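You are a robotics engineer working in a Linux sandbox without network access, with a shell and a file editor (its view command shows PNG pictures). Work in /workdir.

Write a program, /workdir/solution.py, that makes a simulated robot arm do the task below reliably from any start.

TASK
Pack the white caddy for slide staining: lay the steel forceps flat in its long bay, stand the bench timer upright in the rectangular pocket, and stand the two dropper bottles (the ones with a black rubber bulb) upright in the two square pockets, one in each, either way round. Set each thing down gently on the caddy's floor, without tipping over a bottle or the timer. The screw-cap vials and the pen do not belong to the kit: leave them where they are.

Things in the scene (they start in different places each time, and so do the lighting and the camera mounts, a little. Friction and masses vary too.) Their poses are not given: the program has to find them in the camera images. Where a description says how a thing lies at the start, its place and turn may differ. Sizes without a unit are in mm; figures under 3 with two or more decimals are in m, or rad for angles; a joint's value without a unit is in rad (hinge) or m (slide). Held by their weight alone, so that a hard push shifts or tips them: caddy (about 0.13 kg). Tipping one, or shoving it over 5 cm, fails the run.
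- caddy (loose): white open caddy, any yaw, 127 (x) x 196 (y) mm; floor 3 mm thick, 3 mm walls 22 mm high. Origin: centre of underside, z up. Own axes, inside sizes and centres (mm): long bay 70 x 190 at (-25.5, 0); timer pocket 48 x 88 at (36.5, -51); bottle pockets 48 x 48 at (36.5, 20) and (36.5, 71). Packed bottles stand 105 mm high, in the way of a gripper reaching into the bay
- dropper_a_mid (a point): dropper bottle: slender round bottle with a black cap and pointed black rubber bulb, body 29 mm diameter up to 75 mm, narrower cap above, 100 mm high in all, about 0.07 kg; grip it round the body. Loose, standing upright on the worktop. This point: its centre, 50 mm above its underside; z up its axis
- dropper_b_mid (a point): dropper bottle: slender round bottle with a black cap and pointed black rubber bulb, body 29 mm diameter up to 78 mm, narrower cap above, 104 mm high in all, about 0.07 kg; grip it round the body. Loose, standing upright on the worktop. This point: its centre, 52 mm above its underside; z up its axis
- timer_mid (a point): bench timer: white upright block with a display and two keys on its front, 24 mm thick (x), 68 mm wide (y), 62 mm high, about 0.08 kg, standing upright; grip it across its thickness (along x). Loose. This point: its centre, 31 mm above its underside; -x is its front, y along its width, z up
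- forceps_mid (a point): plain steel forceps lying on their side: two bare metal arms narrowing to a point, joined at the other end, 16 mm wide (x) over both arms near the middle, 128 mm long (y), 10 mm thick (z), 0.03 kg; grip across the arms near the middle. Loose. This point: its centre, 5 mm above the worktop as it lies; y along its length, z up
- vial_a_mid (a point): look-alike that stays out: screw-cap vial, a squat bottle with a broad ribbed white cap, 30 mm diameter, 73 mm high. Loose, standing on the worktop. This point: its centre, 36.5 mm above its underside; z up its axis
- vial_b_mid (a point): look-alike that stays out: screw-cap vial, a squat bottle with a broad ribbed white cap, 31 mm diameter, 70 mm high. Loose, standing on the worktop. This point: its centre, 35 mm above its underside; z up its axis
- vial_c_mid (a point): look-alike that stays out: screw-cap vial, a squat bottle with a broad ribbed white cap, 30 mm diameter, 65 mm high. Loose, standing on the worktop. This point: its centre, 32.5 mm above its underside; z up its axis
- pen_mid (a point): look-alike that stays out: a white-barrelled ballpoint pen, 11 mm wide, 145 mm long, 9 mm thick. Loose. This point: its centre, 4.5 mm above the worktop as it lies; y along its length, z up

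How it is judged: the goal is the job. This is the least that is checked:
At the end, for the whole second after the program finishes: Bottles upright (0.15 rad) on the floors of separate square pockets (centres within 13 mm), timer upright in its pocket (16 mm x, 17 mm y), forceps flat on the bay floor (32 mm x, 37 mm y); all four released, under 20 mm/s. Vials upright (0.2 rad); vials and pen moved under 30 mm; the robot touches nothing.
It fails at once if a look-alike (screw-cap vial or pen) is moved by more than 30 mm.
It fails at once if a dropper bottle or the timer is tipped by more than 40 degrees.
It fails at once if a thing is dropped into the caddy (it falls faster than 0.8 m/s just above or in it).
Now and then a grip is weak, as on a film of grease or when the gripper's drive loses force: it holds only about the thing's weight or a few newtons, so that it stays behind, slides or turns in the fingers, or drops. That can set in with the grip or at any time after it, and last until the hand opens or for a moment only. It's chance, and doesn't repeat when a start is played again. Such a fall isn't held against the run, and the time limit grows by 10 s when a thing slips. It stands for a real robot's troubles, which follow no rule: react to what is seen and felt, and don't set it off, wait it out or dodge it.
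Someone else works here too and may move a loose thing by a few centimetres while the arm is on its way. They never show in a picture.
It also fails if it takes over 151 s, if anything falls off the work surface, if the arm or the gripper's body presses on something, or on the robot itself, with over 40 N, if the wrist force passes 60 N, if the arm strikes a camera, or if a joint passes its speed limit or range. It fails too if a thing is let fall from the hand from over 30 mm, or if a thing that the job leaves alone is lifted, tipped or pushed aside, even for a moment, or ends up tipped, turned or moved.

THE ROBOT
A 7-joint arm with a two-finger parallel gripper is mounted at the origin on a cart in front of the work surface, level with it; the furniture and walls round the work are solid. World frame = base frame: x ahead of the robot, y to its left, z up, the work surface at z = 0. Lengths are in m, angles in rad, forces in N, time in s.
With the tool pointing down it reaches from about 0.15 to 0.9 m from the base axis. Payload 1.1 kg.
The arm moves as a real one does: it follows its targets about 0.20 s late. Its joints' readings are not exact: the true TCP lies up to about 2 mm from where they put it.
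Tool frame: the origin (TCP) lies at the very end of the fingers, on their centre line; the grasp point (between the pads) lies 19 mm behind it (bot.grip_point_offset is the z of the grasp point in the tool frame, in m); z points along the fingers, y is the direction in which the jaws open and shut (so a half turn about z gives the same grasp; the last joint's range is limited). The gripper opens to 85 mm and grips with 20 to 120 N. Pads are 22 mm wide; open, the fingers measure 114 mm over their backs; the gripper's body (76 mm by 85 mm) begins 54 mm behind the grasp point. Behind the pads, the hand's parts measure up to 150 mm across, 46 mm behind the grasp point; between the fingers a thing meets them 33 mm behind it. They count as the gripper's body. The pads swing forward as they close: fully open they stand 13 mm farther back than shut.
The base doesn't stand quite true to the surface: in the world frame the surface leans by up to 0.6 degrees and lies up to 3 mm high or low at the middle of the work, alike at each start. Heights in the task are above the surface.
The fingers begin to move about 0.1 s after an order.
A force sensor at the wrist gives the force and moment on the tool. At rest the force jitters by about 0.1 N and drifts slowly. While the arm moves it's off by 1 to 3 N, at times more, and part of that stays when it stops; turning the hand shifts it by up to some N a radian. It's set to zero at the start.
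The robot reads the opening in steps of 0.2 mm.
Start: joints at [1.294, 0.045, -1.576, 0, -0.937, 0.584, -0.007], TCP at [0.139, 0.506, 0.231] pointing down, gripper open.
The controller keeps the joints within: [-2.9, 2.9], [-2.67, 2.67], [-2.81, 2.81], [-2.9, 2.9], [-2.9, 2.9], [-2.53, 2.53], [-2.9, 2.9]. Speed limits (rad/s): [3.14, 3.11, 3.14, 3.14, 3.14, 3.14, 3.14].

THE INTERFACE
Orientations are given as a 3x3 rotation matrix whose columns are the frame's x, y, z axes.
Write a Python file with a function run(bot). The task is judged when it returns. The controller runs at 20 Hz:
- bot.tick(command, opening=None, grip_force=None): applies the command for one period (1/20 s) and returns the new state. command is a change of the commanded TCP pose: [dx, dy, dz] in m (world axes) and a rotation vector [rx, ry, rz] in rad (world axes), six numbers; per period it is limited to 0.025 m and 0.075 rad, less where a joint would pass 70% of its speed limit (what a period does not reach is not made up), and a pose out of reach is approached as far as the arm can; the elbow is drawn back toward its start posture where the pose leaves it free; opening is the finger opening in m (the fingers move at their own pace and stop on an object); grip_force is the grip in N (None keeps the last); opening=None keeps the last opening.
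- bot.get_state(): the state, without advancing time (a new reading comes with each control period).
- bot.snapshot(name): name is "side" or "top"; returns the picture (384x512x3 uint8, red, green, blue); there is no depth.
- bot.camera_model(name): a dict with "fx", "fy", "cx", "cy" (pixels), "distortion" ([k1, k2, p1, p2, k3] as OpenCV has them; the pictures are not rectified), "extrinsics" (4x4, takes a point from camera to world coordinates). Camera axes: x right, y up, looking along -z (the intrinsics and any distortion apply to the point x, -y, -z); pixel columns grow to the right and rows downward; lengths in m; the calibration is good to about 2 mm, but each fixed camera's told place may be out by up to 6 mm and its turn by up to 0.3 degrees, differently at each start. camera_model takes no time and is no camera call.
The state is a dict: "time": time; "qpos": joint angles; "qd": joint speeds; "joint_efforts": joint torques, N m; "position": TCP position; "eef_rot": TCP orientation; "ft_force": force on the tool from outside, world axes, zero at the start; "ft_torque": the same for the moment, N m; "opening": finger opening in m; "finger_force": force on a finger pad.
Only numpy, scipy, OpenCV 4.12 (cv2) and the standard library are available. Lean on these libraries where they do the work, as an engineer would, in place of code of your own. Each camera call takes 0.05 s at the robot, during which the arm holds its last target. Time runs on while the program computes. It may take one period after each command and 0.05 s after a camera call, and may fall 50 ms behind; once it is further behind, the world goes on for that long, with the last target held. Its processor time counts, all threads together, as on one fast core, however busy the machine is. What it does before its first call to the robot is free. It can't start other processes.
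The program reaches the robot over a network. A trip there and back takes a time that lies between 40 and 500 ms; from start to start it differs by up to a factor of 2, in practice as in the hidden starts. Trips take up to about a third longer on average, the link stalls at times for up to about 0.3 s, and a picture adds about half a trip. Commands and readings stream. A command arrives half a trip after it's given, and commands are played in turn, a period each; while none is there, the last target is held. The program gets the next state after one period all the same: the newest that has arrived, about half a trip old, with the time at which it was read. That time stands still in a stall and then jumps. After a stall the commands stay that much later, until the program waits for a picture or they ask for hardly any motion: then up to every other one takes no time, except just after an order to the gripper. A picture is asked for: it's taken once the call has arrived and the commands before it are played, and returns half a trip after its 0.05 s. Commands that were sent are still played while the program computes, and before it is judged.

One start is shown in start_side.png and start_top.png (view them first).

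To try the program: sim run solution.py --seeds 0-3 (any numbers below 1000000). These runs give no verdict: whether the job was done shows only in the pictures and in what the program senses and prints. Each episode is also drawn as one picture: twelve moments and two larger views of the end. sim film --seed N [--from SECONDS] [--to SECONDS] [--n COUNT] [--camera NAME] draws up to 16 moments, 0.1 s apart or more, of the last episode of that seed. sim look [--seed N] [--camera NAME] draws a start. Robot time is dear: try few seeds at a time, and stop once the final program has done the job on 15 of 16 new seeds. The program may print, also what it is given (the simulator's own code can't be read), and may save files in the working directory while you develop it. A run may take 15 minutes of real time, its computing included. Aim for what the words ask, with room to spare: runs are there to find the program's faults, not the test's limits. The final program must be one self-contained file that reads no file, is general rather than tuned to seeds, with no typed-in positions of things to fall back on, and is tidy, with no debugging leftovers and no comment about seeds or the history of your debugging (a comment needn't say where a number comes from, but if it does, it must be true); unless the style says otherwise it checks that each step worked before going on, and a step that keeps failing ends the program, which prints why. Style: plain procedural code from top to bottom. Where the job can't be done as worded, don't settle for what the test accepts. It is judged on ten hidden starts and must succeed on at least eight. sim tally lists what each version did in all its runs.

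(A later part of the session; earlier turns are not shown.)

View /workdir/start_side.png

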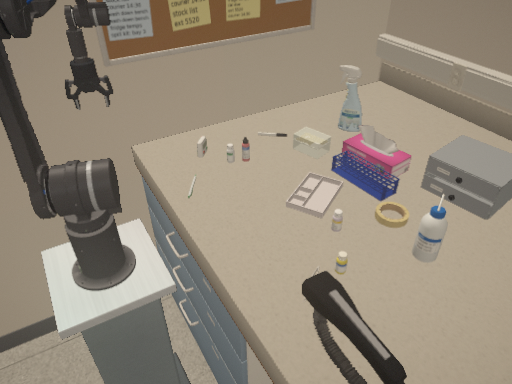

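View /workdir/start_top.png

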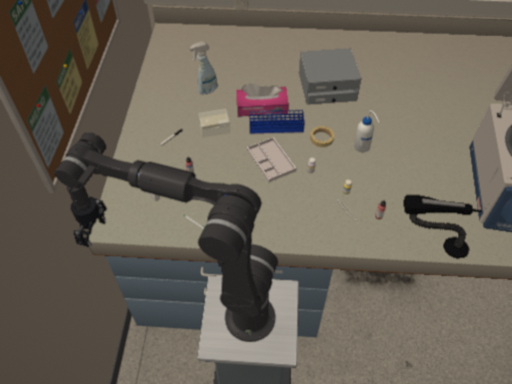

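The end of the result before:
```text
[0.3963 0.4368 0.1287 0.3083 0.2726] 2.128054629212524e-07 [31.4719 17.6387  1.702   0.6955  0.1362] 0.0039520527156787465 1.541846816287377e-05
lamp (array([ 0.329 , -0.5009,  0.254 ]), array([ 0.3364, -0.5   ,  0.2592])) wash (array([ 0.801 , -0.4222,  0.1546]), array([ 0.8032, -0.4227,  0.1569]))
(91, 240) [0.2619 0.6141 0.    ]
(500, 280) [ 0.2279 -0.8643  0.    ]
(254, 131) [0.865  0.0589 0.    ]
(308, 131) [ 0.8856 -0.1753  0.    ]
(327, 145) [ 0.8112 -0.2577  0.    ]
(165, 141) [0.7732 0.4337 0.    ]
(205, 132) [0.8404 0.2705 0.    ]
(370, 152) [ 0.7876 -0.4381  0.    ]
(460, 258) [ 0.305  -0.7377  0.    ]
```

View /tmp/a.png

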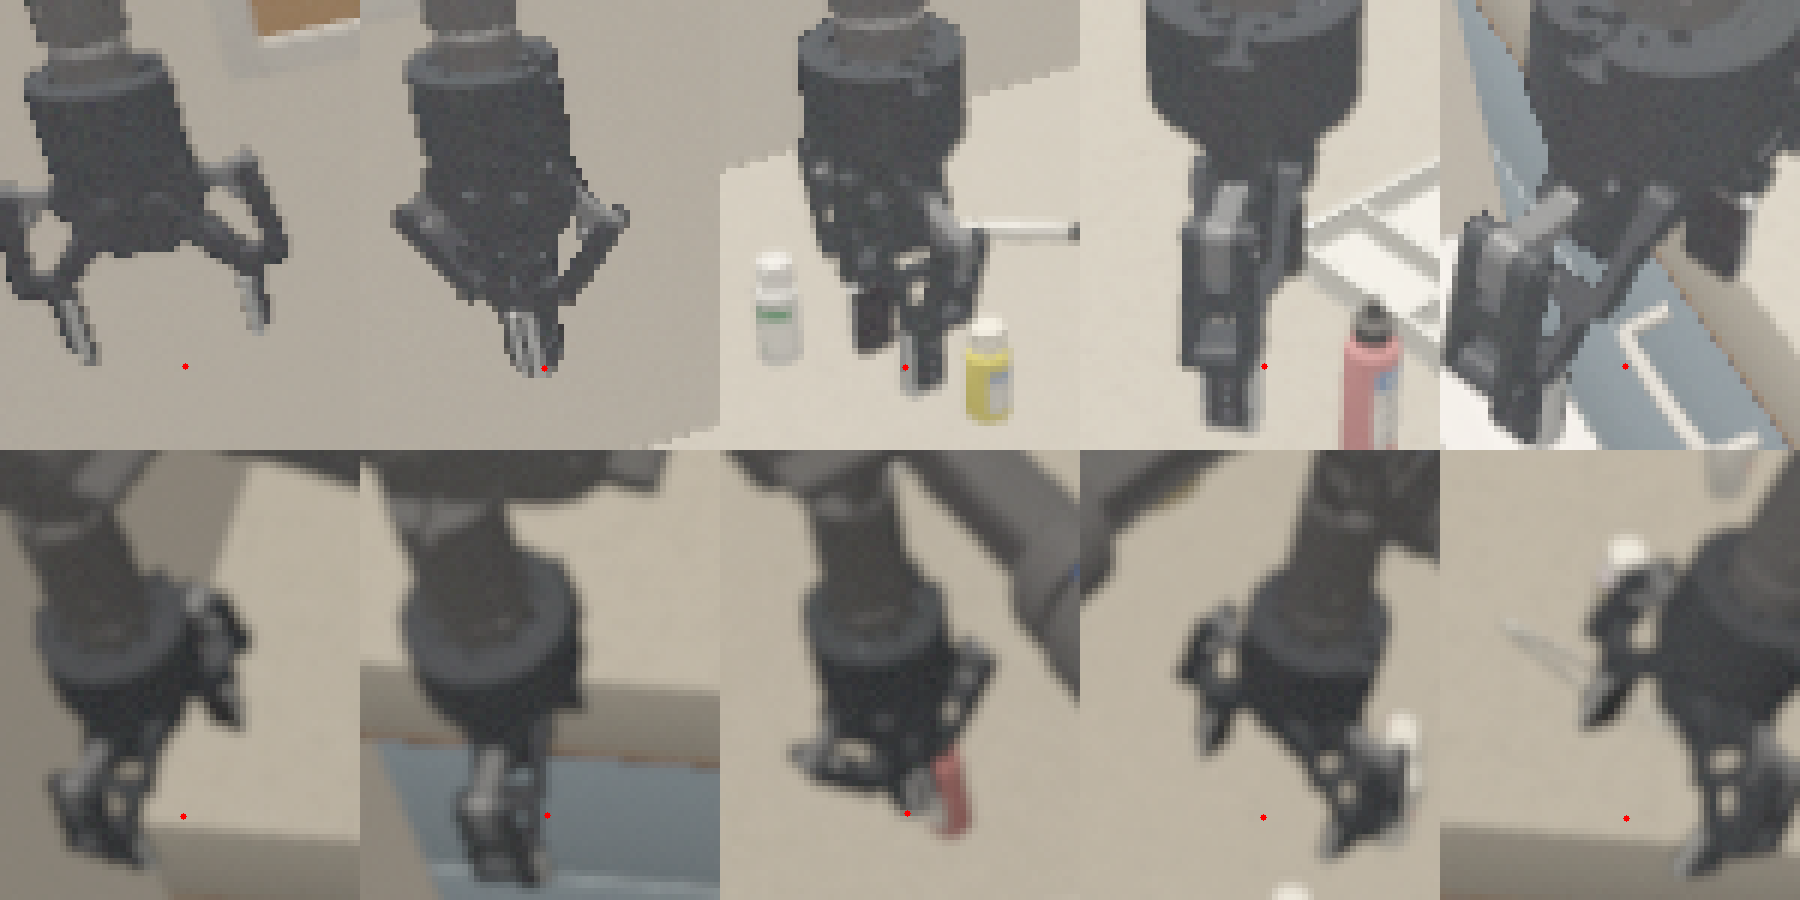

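```bash
cd /workdir; cat > dev/collect.py <<'E'
import numpy as np, pickle, glob
def run(bot):
    D={'cam':{n:bot.camera_model(n) for n in('side','top')},'img':[]}
    s=bot.get_state()
    def snap():
        for n in ('side','top'):
            im=bot.snapshot(n); D['img'].append((n,im,bot.get_state()))
    p=np.array(s['position']);yaw=np.arctan2(s['eef_rot'][1,0],s['eef_rot'][0,0])
    def go(t,y,T):
        nonlocal p,yaw
        n=int(T*20);d=np.array(t)-p
        u=np.linspace(0,1,n+1);u=np.diff(3*u**2-2*u**3)
        for k in list(u)+[0]*10: s=bot.tick(np.r_[d*k,0,0,(y-yaw)*k])
        p=p+d;yaw=y;snap()
    snap()
    go([0.42,0.36,0.16],0.8,1.3)
    go([0.56,0.0,0.16],0.6,1.5)
    go([0.36,-0.27,0.16],0.4,1.4)
    k=len(glob.glob('data/s*.pkl'))
    import hashlib
    name='data/s_%s.pkl'%hashlib.md5(D['cam']['top']['extrinsics'].tobytes()).hexdigest()[:5]
    print(name,bot.get_state()['time'])
    pickle.dump(D,open(name,'wb'))
E
sim run dev/collect.py --seeds 0-19 | grep -v peaks | grep -E "seed.*:|data" | paste - - | tee dev/names.txt
```

```text
seed 0: ran (8.16 s)	    data/s_33356.pkl 6.8333
seed 1: ran (8.45 s)	    data/s_e07cf.pkl 7.1083
seed 2: ran (8.16 s)	    data/s_4d9c0.pkl 6.8333
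seed 3: ran (8.42 s)	    data/s_5e77d.pkl 7.0667
seed 4: ran (8.12 s)	    data/s_7c80f.pkl 6.7917
seed 5: ran (8.44 s)	    data/s_48178.pkl 7.1083
seed 6: ran (8.03 s)	    data/s_62163.pkl 6.7083
seed 7: ran (8.28 s)	    data/s_3f60e.pkl 6.95
seed 8: ran (8.32 s)	    data/s_cd539.pkl 7.0
seed 9: ran (8.41 s)	    data/s_bb237.pkl 7.05
seed 10: ran (8.12 s)	    data/s_bdef8.pkl 6.7917
seed 11: ran (8.08 s)	    data/s_c54dd.pkl 6.7583
seed 12: ran (8.6 s)	    data/s_0c0b7.pkl 7.2583
seed 13: ran (8.15 s)	    data/s_587ea.pkl 6.7833
seed 14: ran (8.02 s)	    data/s_729db.pkl 6.7
seed 15: ran (8.47 s)	    data/s_69e20.pkl 7.15
seed 16: ran (8.17 s)	    data/s_d2d9e.pkl 6.8333
seed 17: ran (8.19 s)	    data/s_ef9aa.pkl 6.8667
seed 18: ran (8.67 s)	    data/s_f6d9d.pkl 7.3333
seed 19: ran (8.28 s)	    data/s_4ce08.pkl 6.95
seed 0 drawn, picture: /workdir/pics/film_21_0.png	seed 1 drawn, picture: /workdir/pics/film_21_1.png
seed 2 drawn, picture: /workdir/pics/film_21_2.png	seed 3 drawn, picture: /workdir/pics/film_21_3.png
seed 4 drawn, picture: /workdir/pics/film_21_4.png	seed 5 drawn, picture: /workdir/pics/film_21_5.png
seed 6 drawn, picture: /workdir/pics/film_21_6.png	seed 7 drawn, picture: /workdir/pics/film_21_7.png
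seed 8 drawn, picture: /workdir/pics/film_21_8.png	seed 9 drawn, picture: /workdir/pics/film_21_9.png
seed 10 drawn, picture: /workdir/pics/film_21_10.png	seed 11 drawn, picture: /workdir/pics/film_21_11.png
seed 12 drawn, picture: /workdir/pics/film_21_12.png	seed 13 drawn, picture: /workdir/pics/film_21_13.png
seed 14 drawn, picture: /workdir/pics/film_21_14.png	seed 15 drawn, picture: /workdir/pics/film_21_15.png
seed 16 drawn, picture: /workdir/pics/film_21_16.png	seed 17 drawn, picture: /workdir/pics/film_21_17.png
seed 18 drawn, picture: /workdir/pics/film_21_18.png	seed 19 drawn, picture: /workdir/pics/film_21_19.png
```

```bash
cd /workdir; head -20 dev/names.txt | awk '{gsub(":","",$2); system("mv "$6" data/s"$2".pkl")}'; ls data; python3 -c "
import pickle,cv2,numpy as np
D=pickle.load(open('data/s1.pkl','rb'))
I=[i[1][...,::-1] for i in D['img']]
cv2.imwrite('/tmp/a.png',np.vstack([np.hstack(I[0::2]),np.hstack(I[1::2])]))
T=[]
for k in range(12):
  D=pickle.load(open(f'data/s{k}.pkl','rb'))
  I=np.array([i[1][...,::-1] for i in D['img']])
  s=I[0][110:330,150:420]; t=I[1::2].max(0)[120:260,130:400]
  T.append(cv2.resize(np.vstack([s,t]),None,fx=2.4,fy=2.4,interpolation=cv2.INTER_CUBIC))
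cv2.imwrite('/tmp/b.png',np.vstack([np.hstack(T[0:3]),np.hstack(T[3:6])]))
cv2.imwrite('/tmp/c.png',np.vstack([np.hstack(T[6:9]),np.hstack(T[9:12])]))
"
```

View /tmp/a.png

View /tmp/b.png

View /tmp/c.png

```text
probe.pkl
s0.pkl
s1.pkl
s10.pkl
s11.pkl
s12.pkl
s13.pkl
s14.pkl
s15.pkl
s16.pkl
s17.pkl
s18.pkl
s19.pkl
s2.pkl
s3.pkl
s4.pkl
s5.pkl
s6.pkl
s7.pkl
s8.pkl
s9.pkl
```

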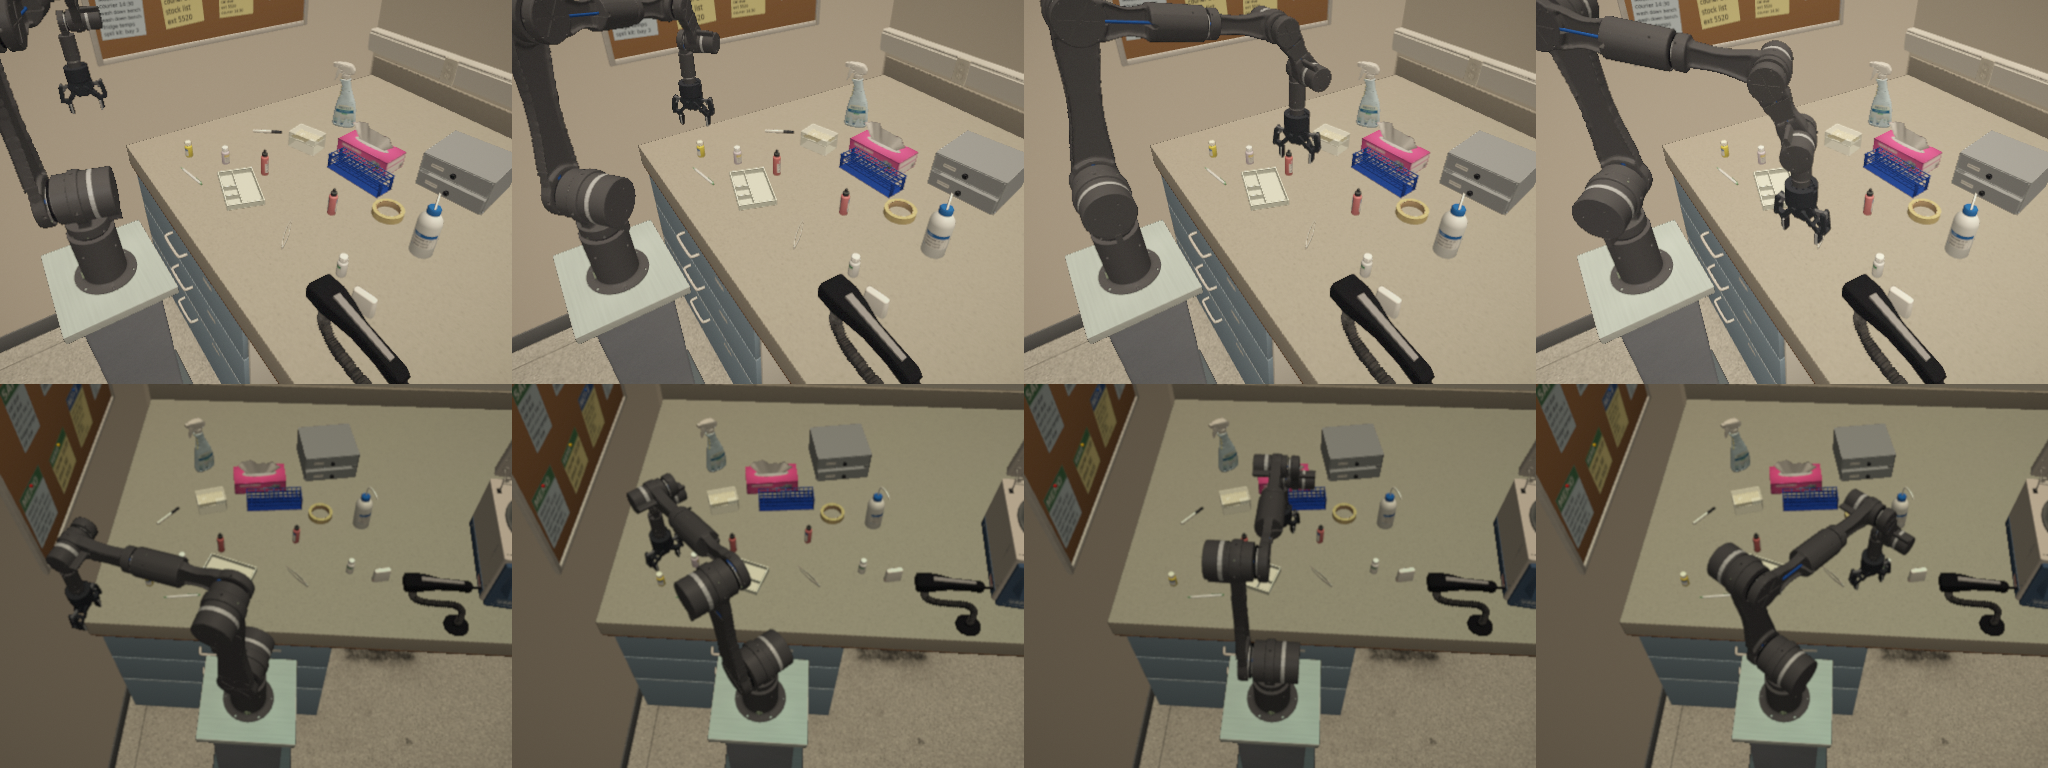

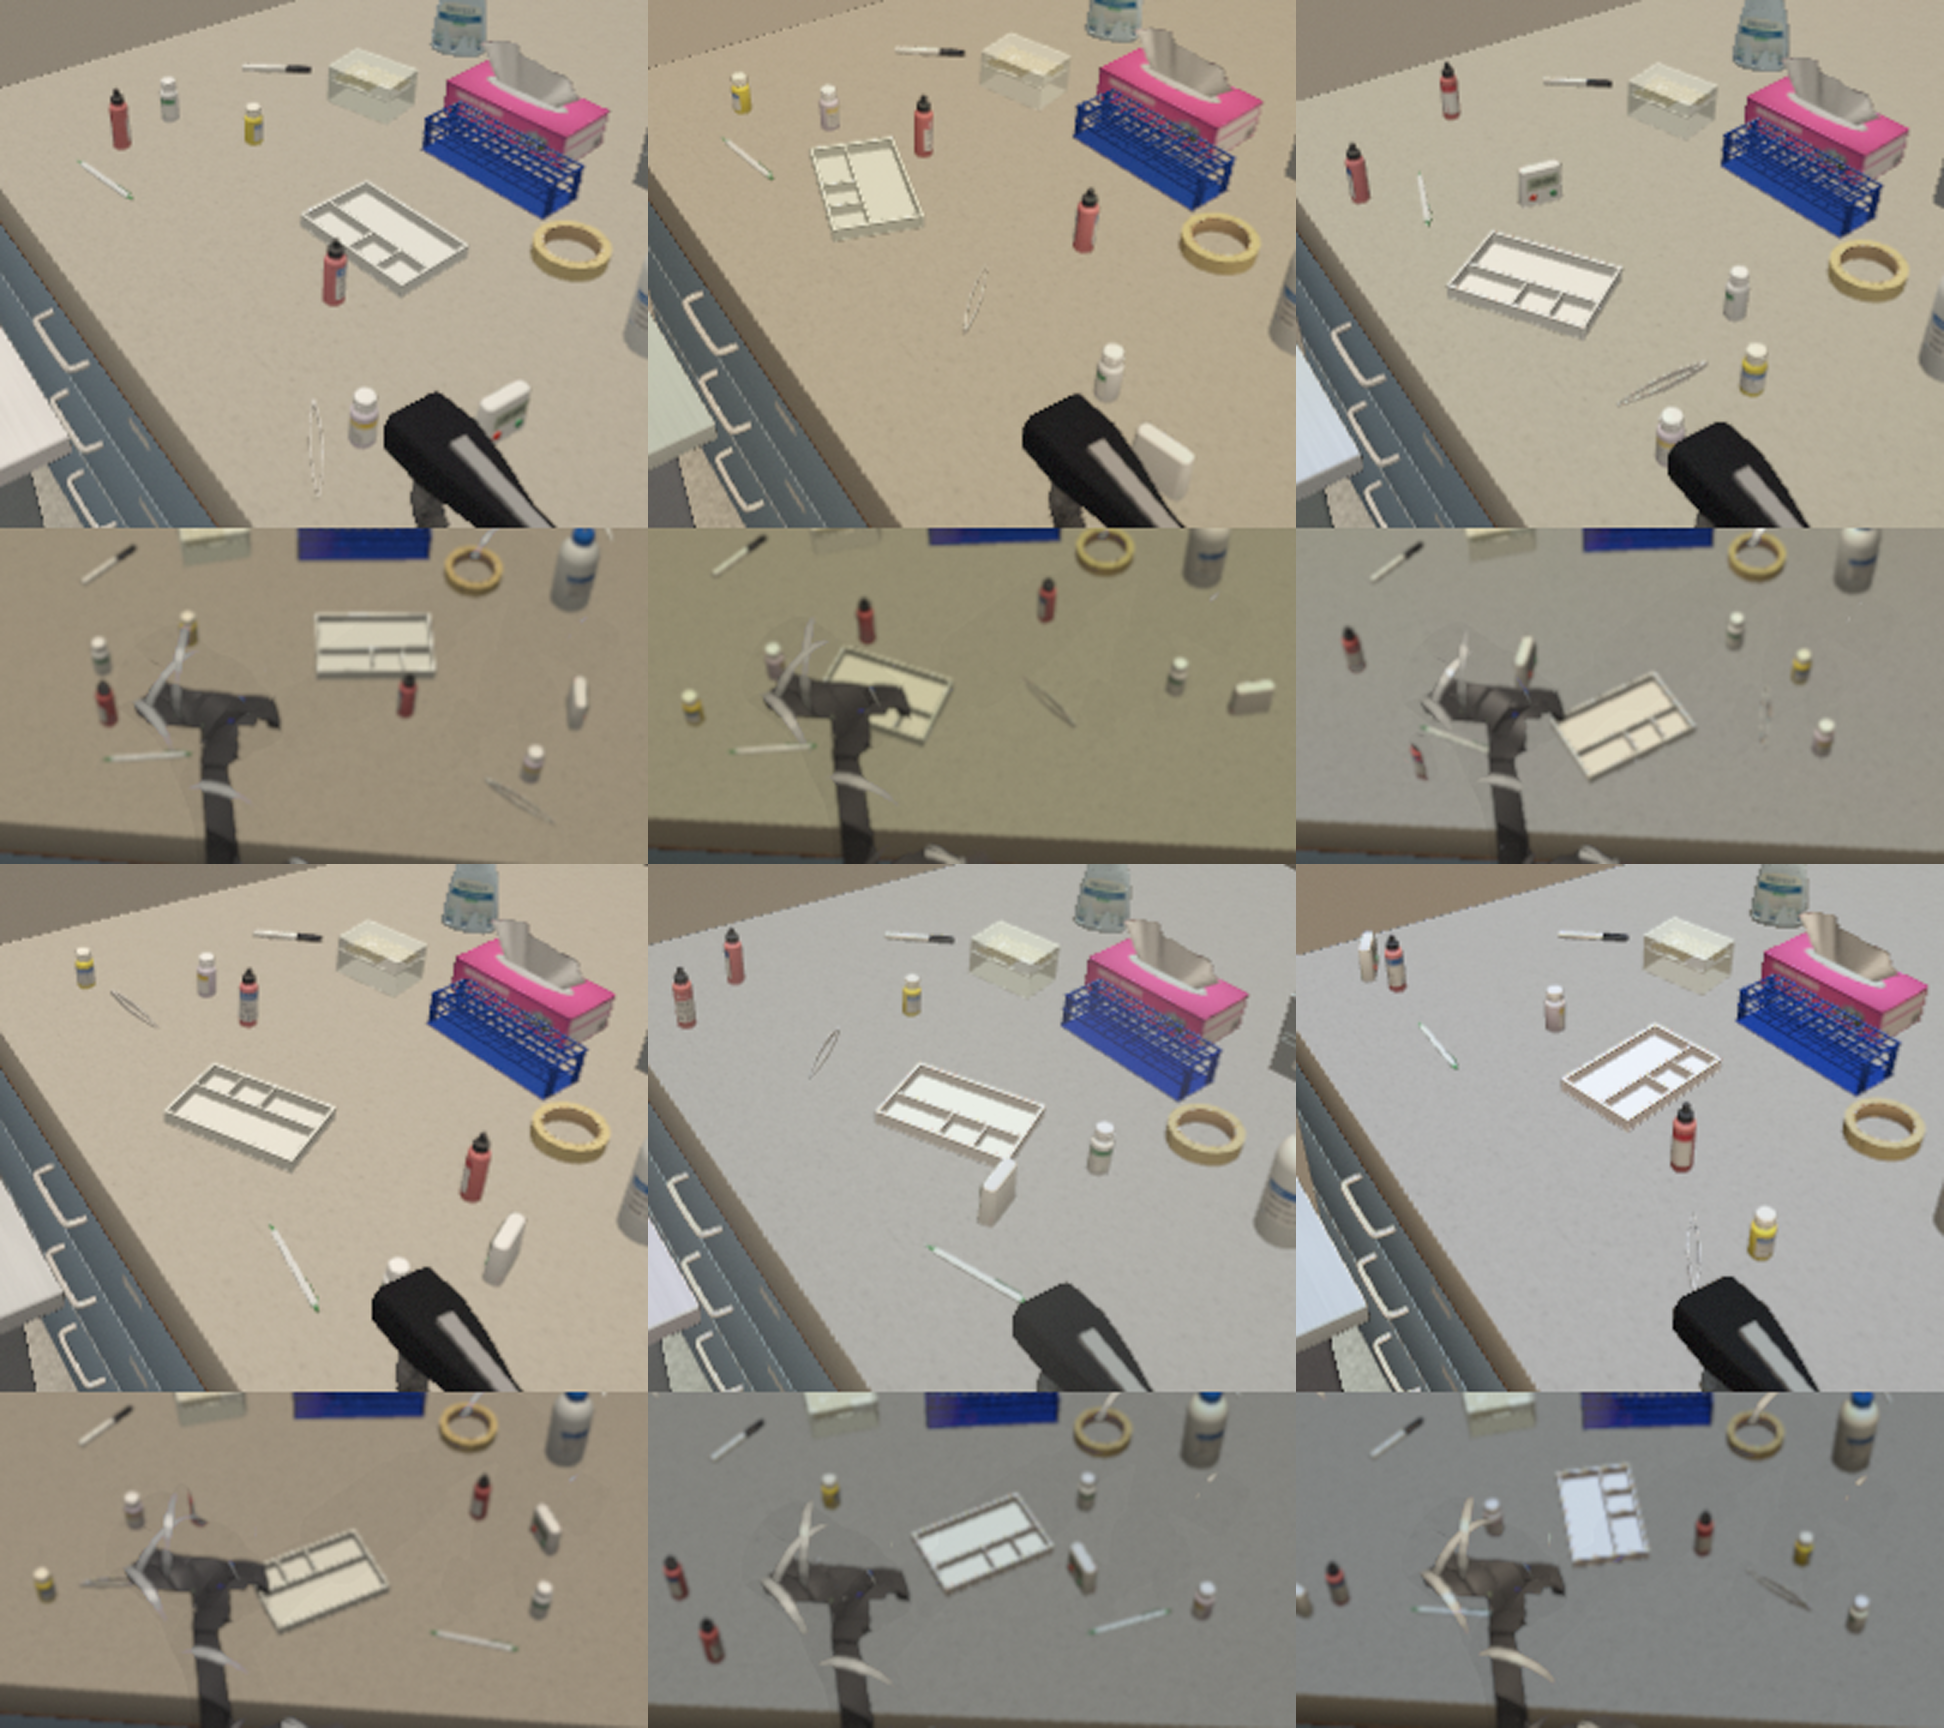

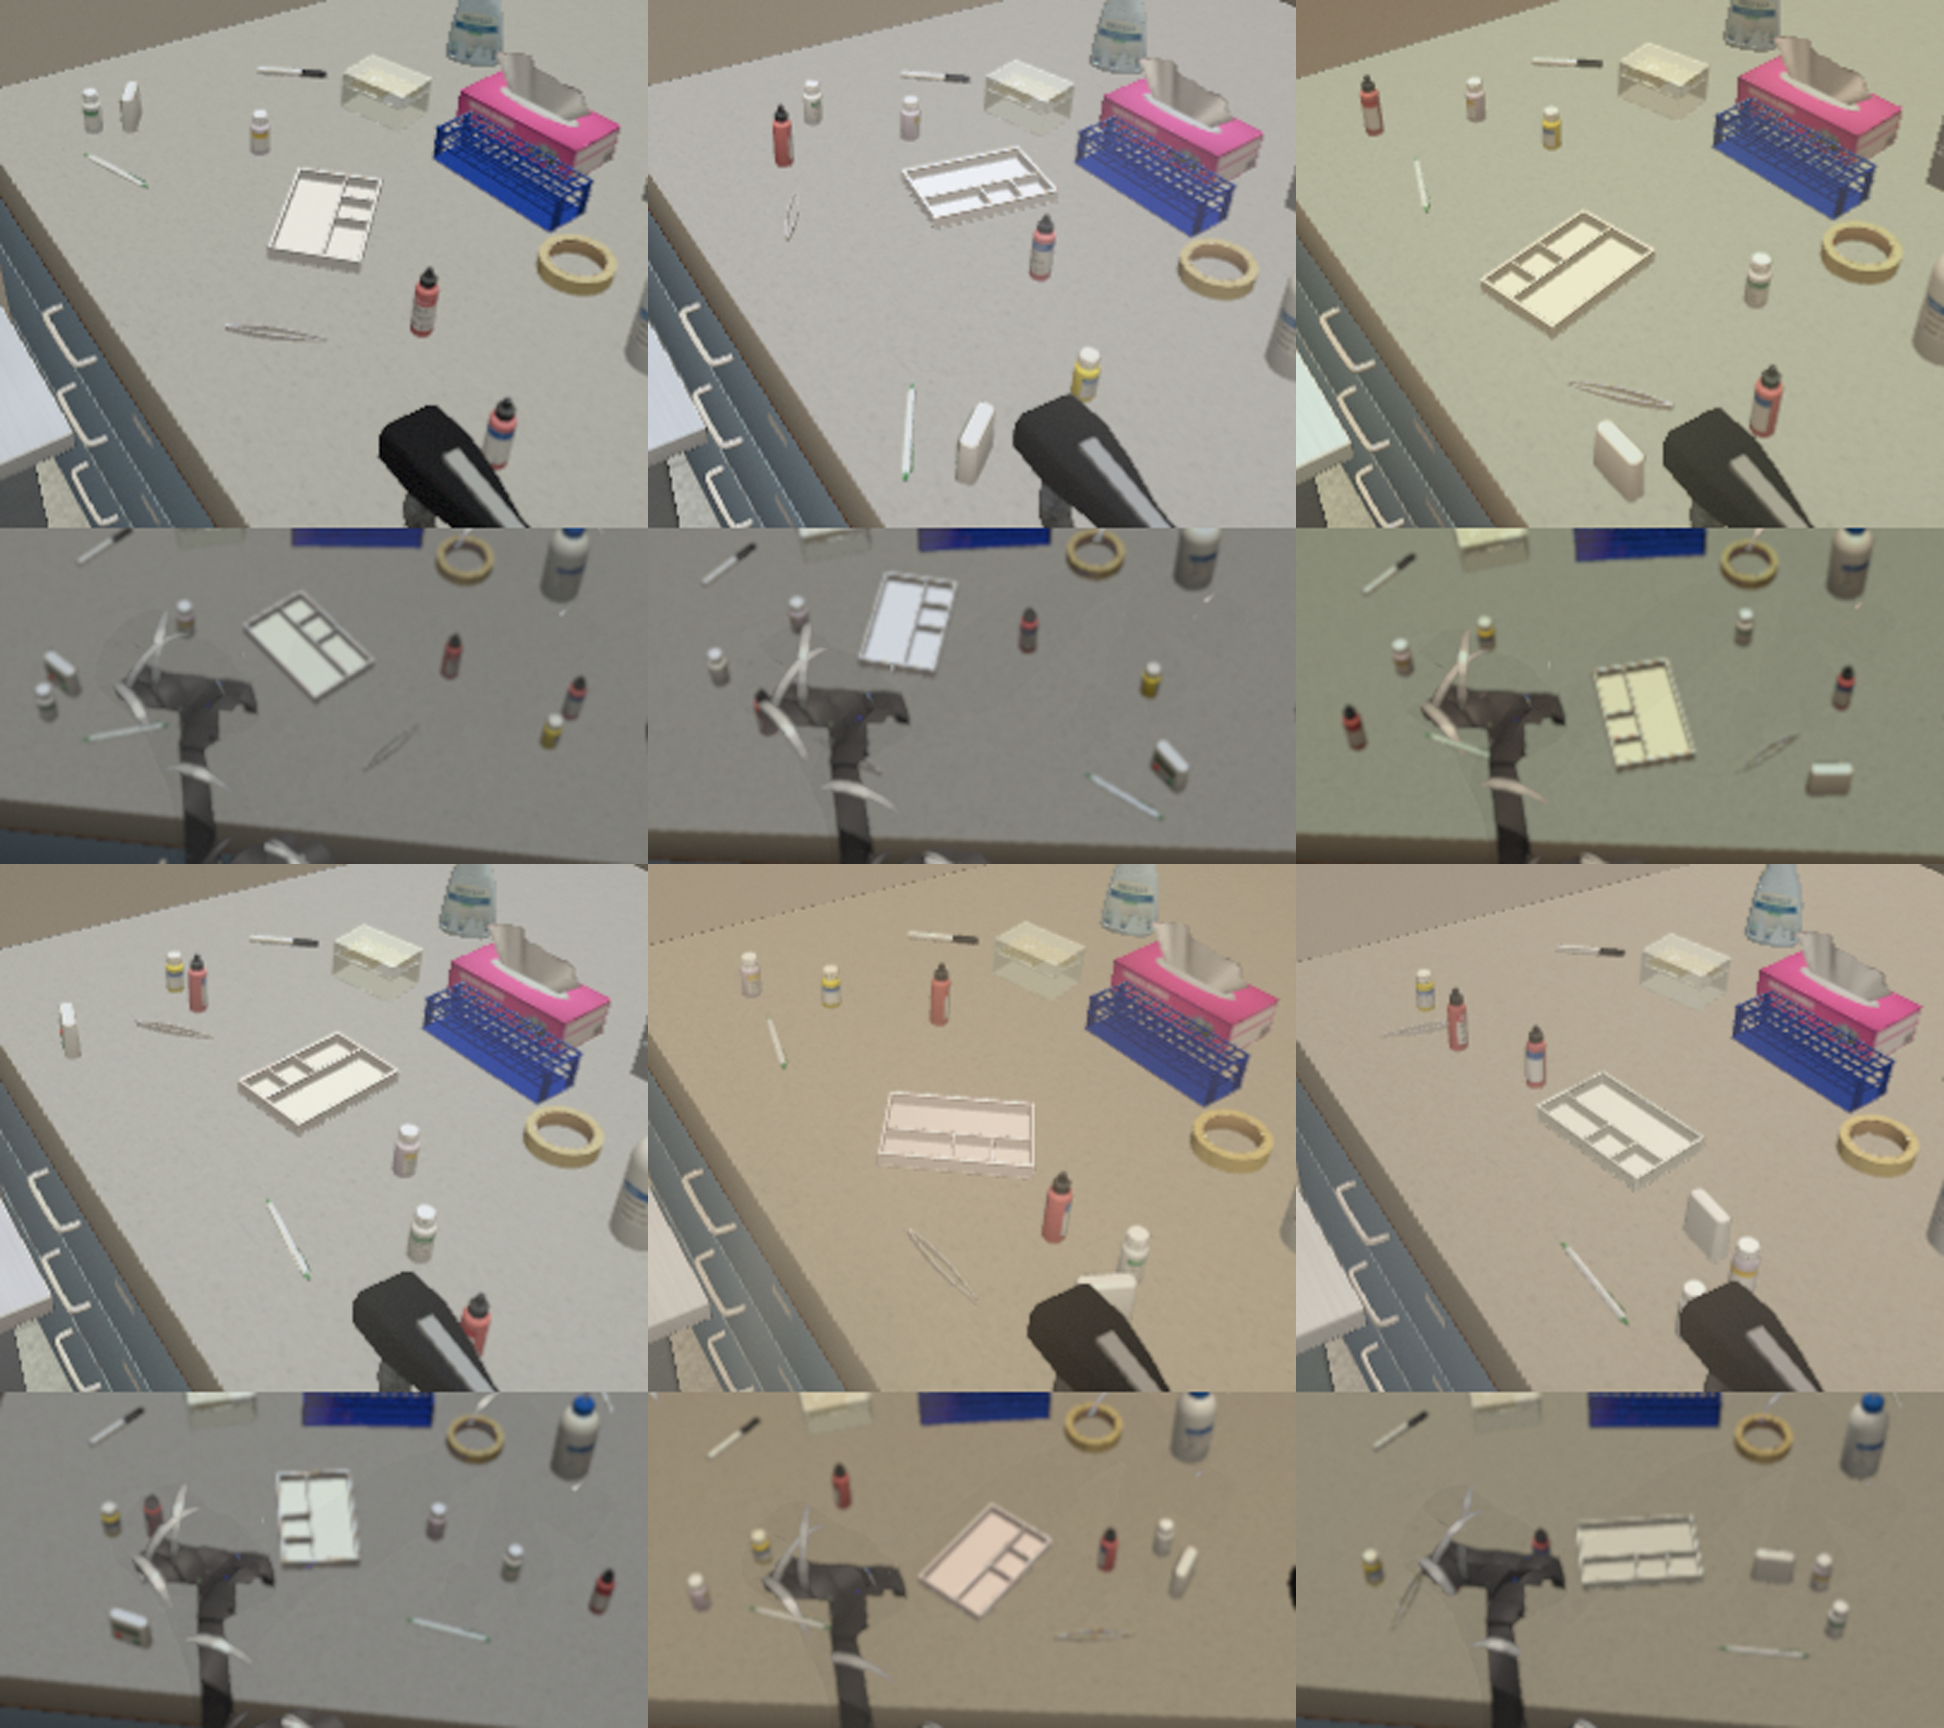

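```bash
cd /workdir; cat > dev/v0.py <<'E'
import numpy as np, cv2, pickle
from scipy.spatial.transform import Rotation
from scipy.optimize import least_squares
cv2.setNumThreads(1)
np.set_printoptions(precision=4,suppress=True,linewidth=160)
def load(k): return pickle.load(open(f'/workdir/data/s{k}.pkl','rb'))
def camera(m,name):
    E=np.array(m['extrinsics'])
    return dict(name=name,K=np.array([[m['fx'],0,m['cx']],[0,m['fy'],m['cy']],[0,0,1]]),dist=np.array(m['distortion'],float),R=E[:3,:3]*[1,-1,-1],at=E[:3,3].copy())
def project(c,P):
    Q=(np.reshape(P,(-1,3))-c['at'])@c['R']
    return cv2.projectPoints(Q,np.zeros(3),np.zeros(3),c['K'],c['dist'])[0][:,0]
def arm_caps(q):
    out=np.array([np.cos(q[0]),np.sin(q[0]),0]);left=np.array([-out[1],out[0],0]);up=np.array([0,0,1.])
    J=[up*0.2726]
    for L,a in zip((0.3963,0.4368,0.1287,0.3083),np.cumsum([q[1],-q[2],-q[4],q[5]])): J.append(J[-1]+L*(np.sin(a)*out+np.cos(a)*up))
    return J,left
E
cat > dev/carve.py <<'E'
from v0 import *
import time
Ds=[pickle.load(open('/workdir/data/probe.pkl','rb'))]+[load(k) for k in range(6)]
c=camera(Ds[0]['cam']['top'],'top');P=np.random.rand(60000,3);t=time.time();project(c,P);print(time.time()-t)
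t=time.time();[project(c,P[:100]) for i in range(100)];print((time.time()-t)/100)
CAP=[(0,0,-.10,0,0,.10,.075),(0,0,.10,0,1,.10,.05),(1,0,.03,1,0,.20,.07),(1,0,.01,1,.65,0,.055),(1,.65,0,1,1,0,.045),(2,0,-.06,2,0,.07,.05),(2,0,0,2,1,0,.05),(3,0,-.11,3,0,.04,.045),(3,0,0,3,.5,0,.04)]
T=[]
for D,i in [(Ds[0],j) for j in (7,8,9,10,11,12,13,14,15)]+[(Ds[2],j) for j in (1,4,5)]:
    n,im,s=D['img'][i];c=camera(D['cam'][n],n);J,left=arm_caps(s['qpos']);im=cv2.resize((255*(im[...,::-1]/255)**.6).astype('uint8'),None,fx=1.3,fy=1.3)
    for j,a,sa,_,b,sb,r in CAP:
        A=J[j]+a*(J[j+1]-J[j])+sa*left;B=J[j]+b*(J[j+1]-J[j])+sb*left
        d=(B-A)/np.linalg.norm(B-A);e=np.cross(d,[.3,.5,.8]);e/=np.linalg.norm(e);f=np.cross(d,e);t=np.linspace(0,6.28,16)[:,None]
        ring=r*(np.cos(t)*e+np.sin(t)*f)
        h=cv2.convexHull((project(c,np.r_[A+ring,B+ring])*1.3).astype(np.int32));cv2.polylines(im,[h],True,(0,255,0))
    T.append(im)
cv2.imwrite('/tmp/a.png',np.vstack([np.hstack(T[i:i+3]) for i in range(0,12,3)]))
D=load(3)
for n in (0,1):
    for i in range(n,8,2): print(D['img'][i][1][200:220,380:400].mean((0,1)) if n else D['img'][i][1][300:320,420:440].mean((0,1)),D['img'][i][1][195:215,340:360].std((0,1)))
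E
cd dev; python3 carve.py
```

View /tmp/a.png

```text
0.014942407608032227
3.8199424743652343e-05
[187.45   175.7175 155.9775] [15.3905 12.004   3.7564]
[189.0475 177.2325 157.4775] [15.3047 12.0241  3.7482]
[191.68   179.9475 160.05  ] [15.4919 11.9777  3.6324]
[199.045  187.1925 167.1175] [15.8139 12.3361  3.8037]
[150.52   138.46   120.2425] [24.2129 21.7362 20.4379]
[152.5675 140.42   121.93  ] [24.4689 21.9894 20.7397]
[147.8    135.9825 118.0325] [23.8619 21.4008 20.1307]
[155.2225 142.8175 124.0425] [42.8433 39.531  35.2277]
```

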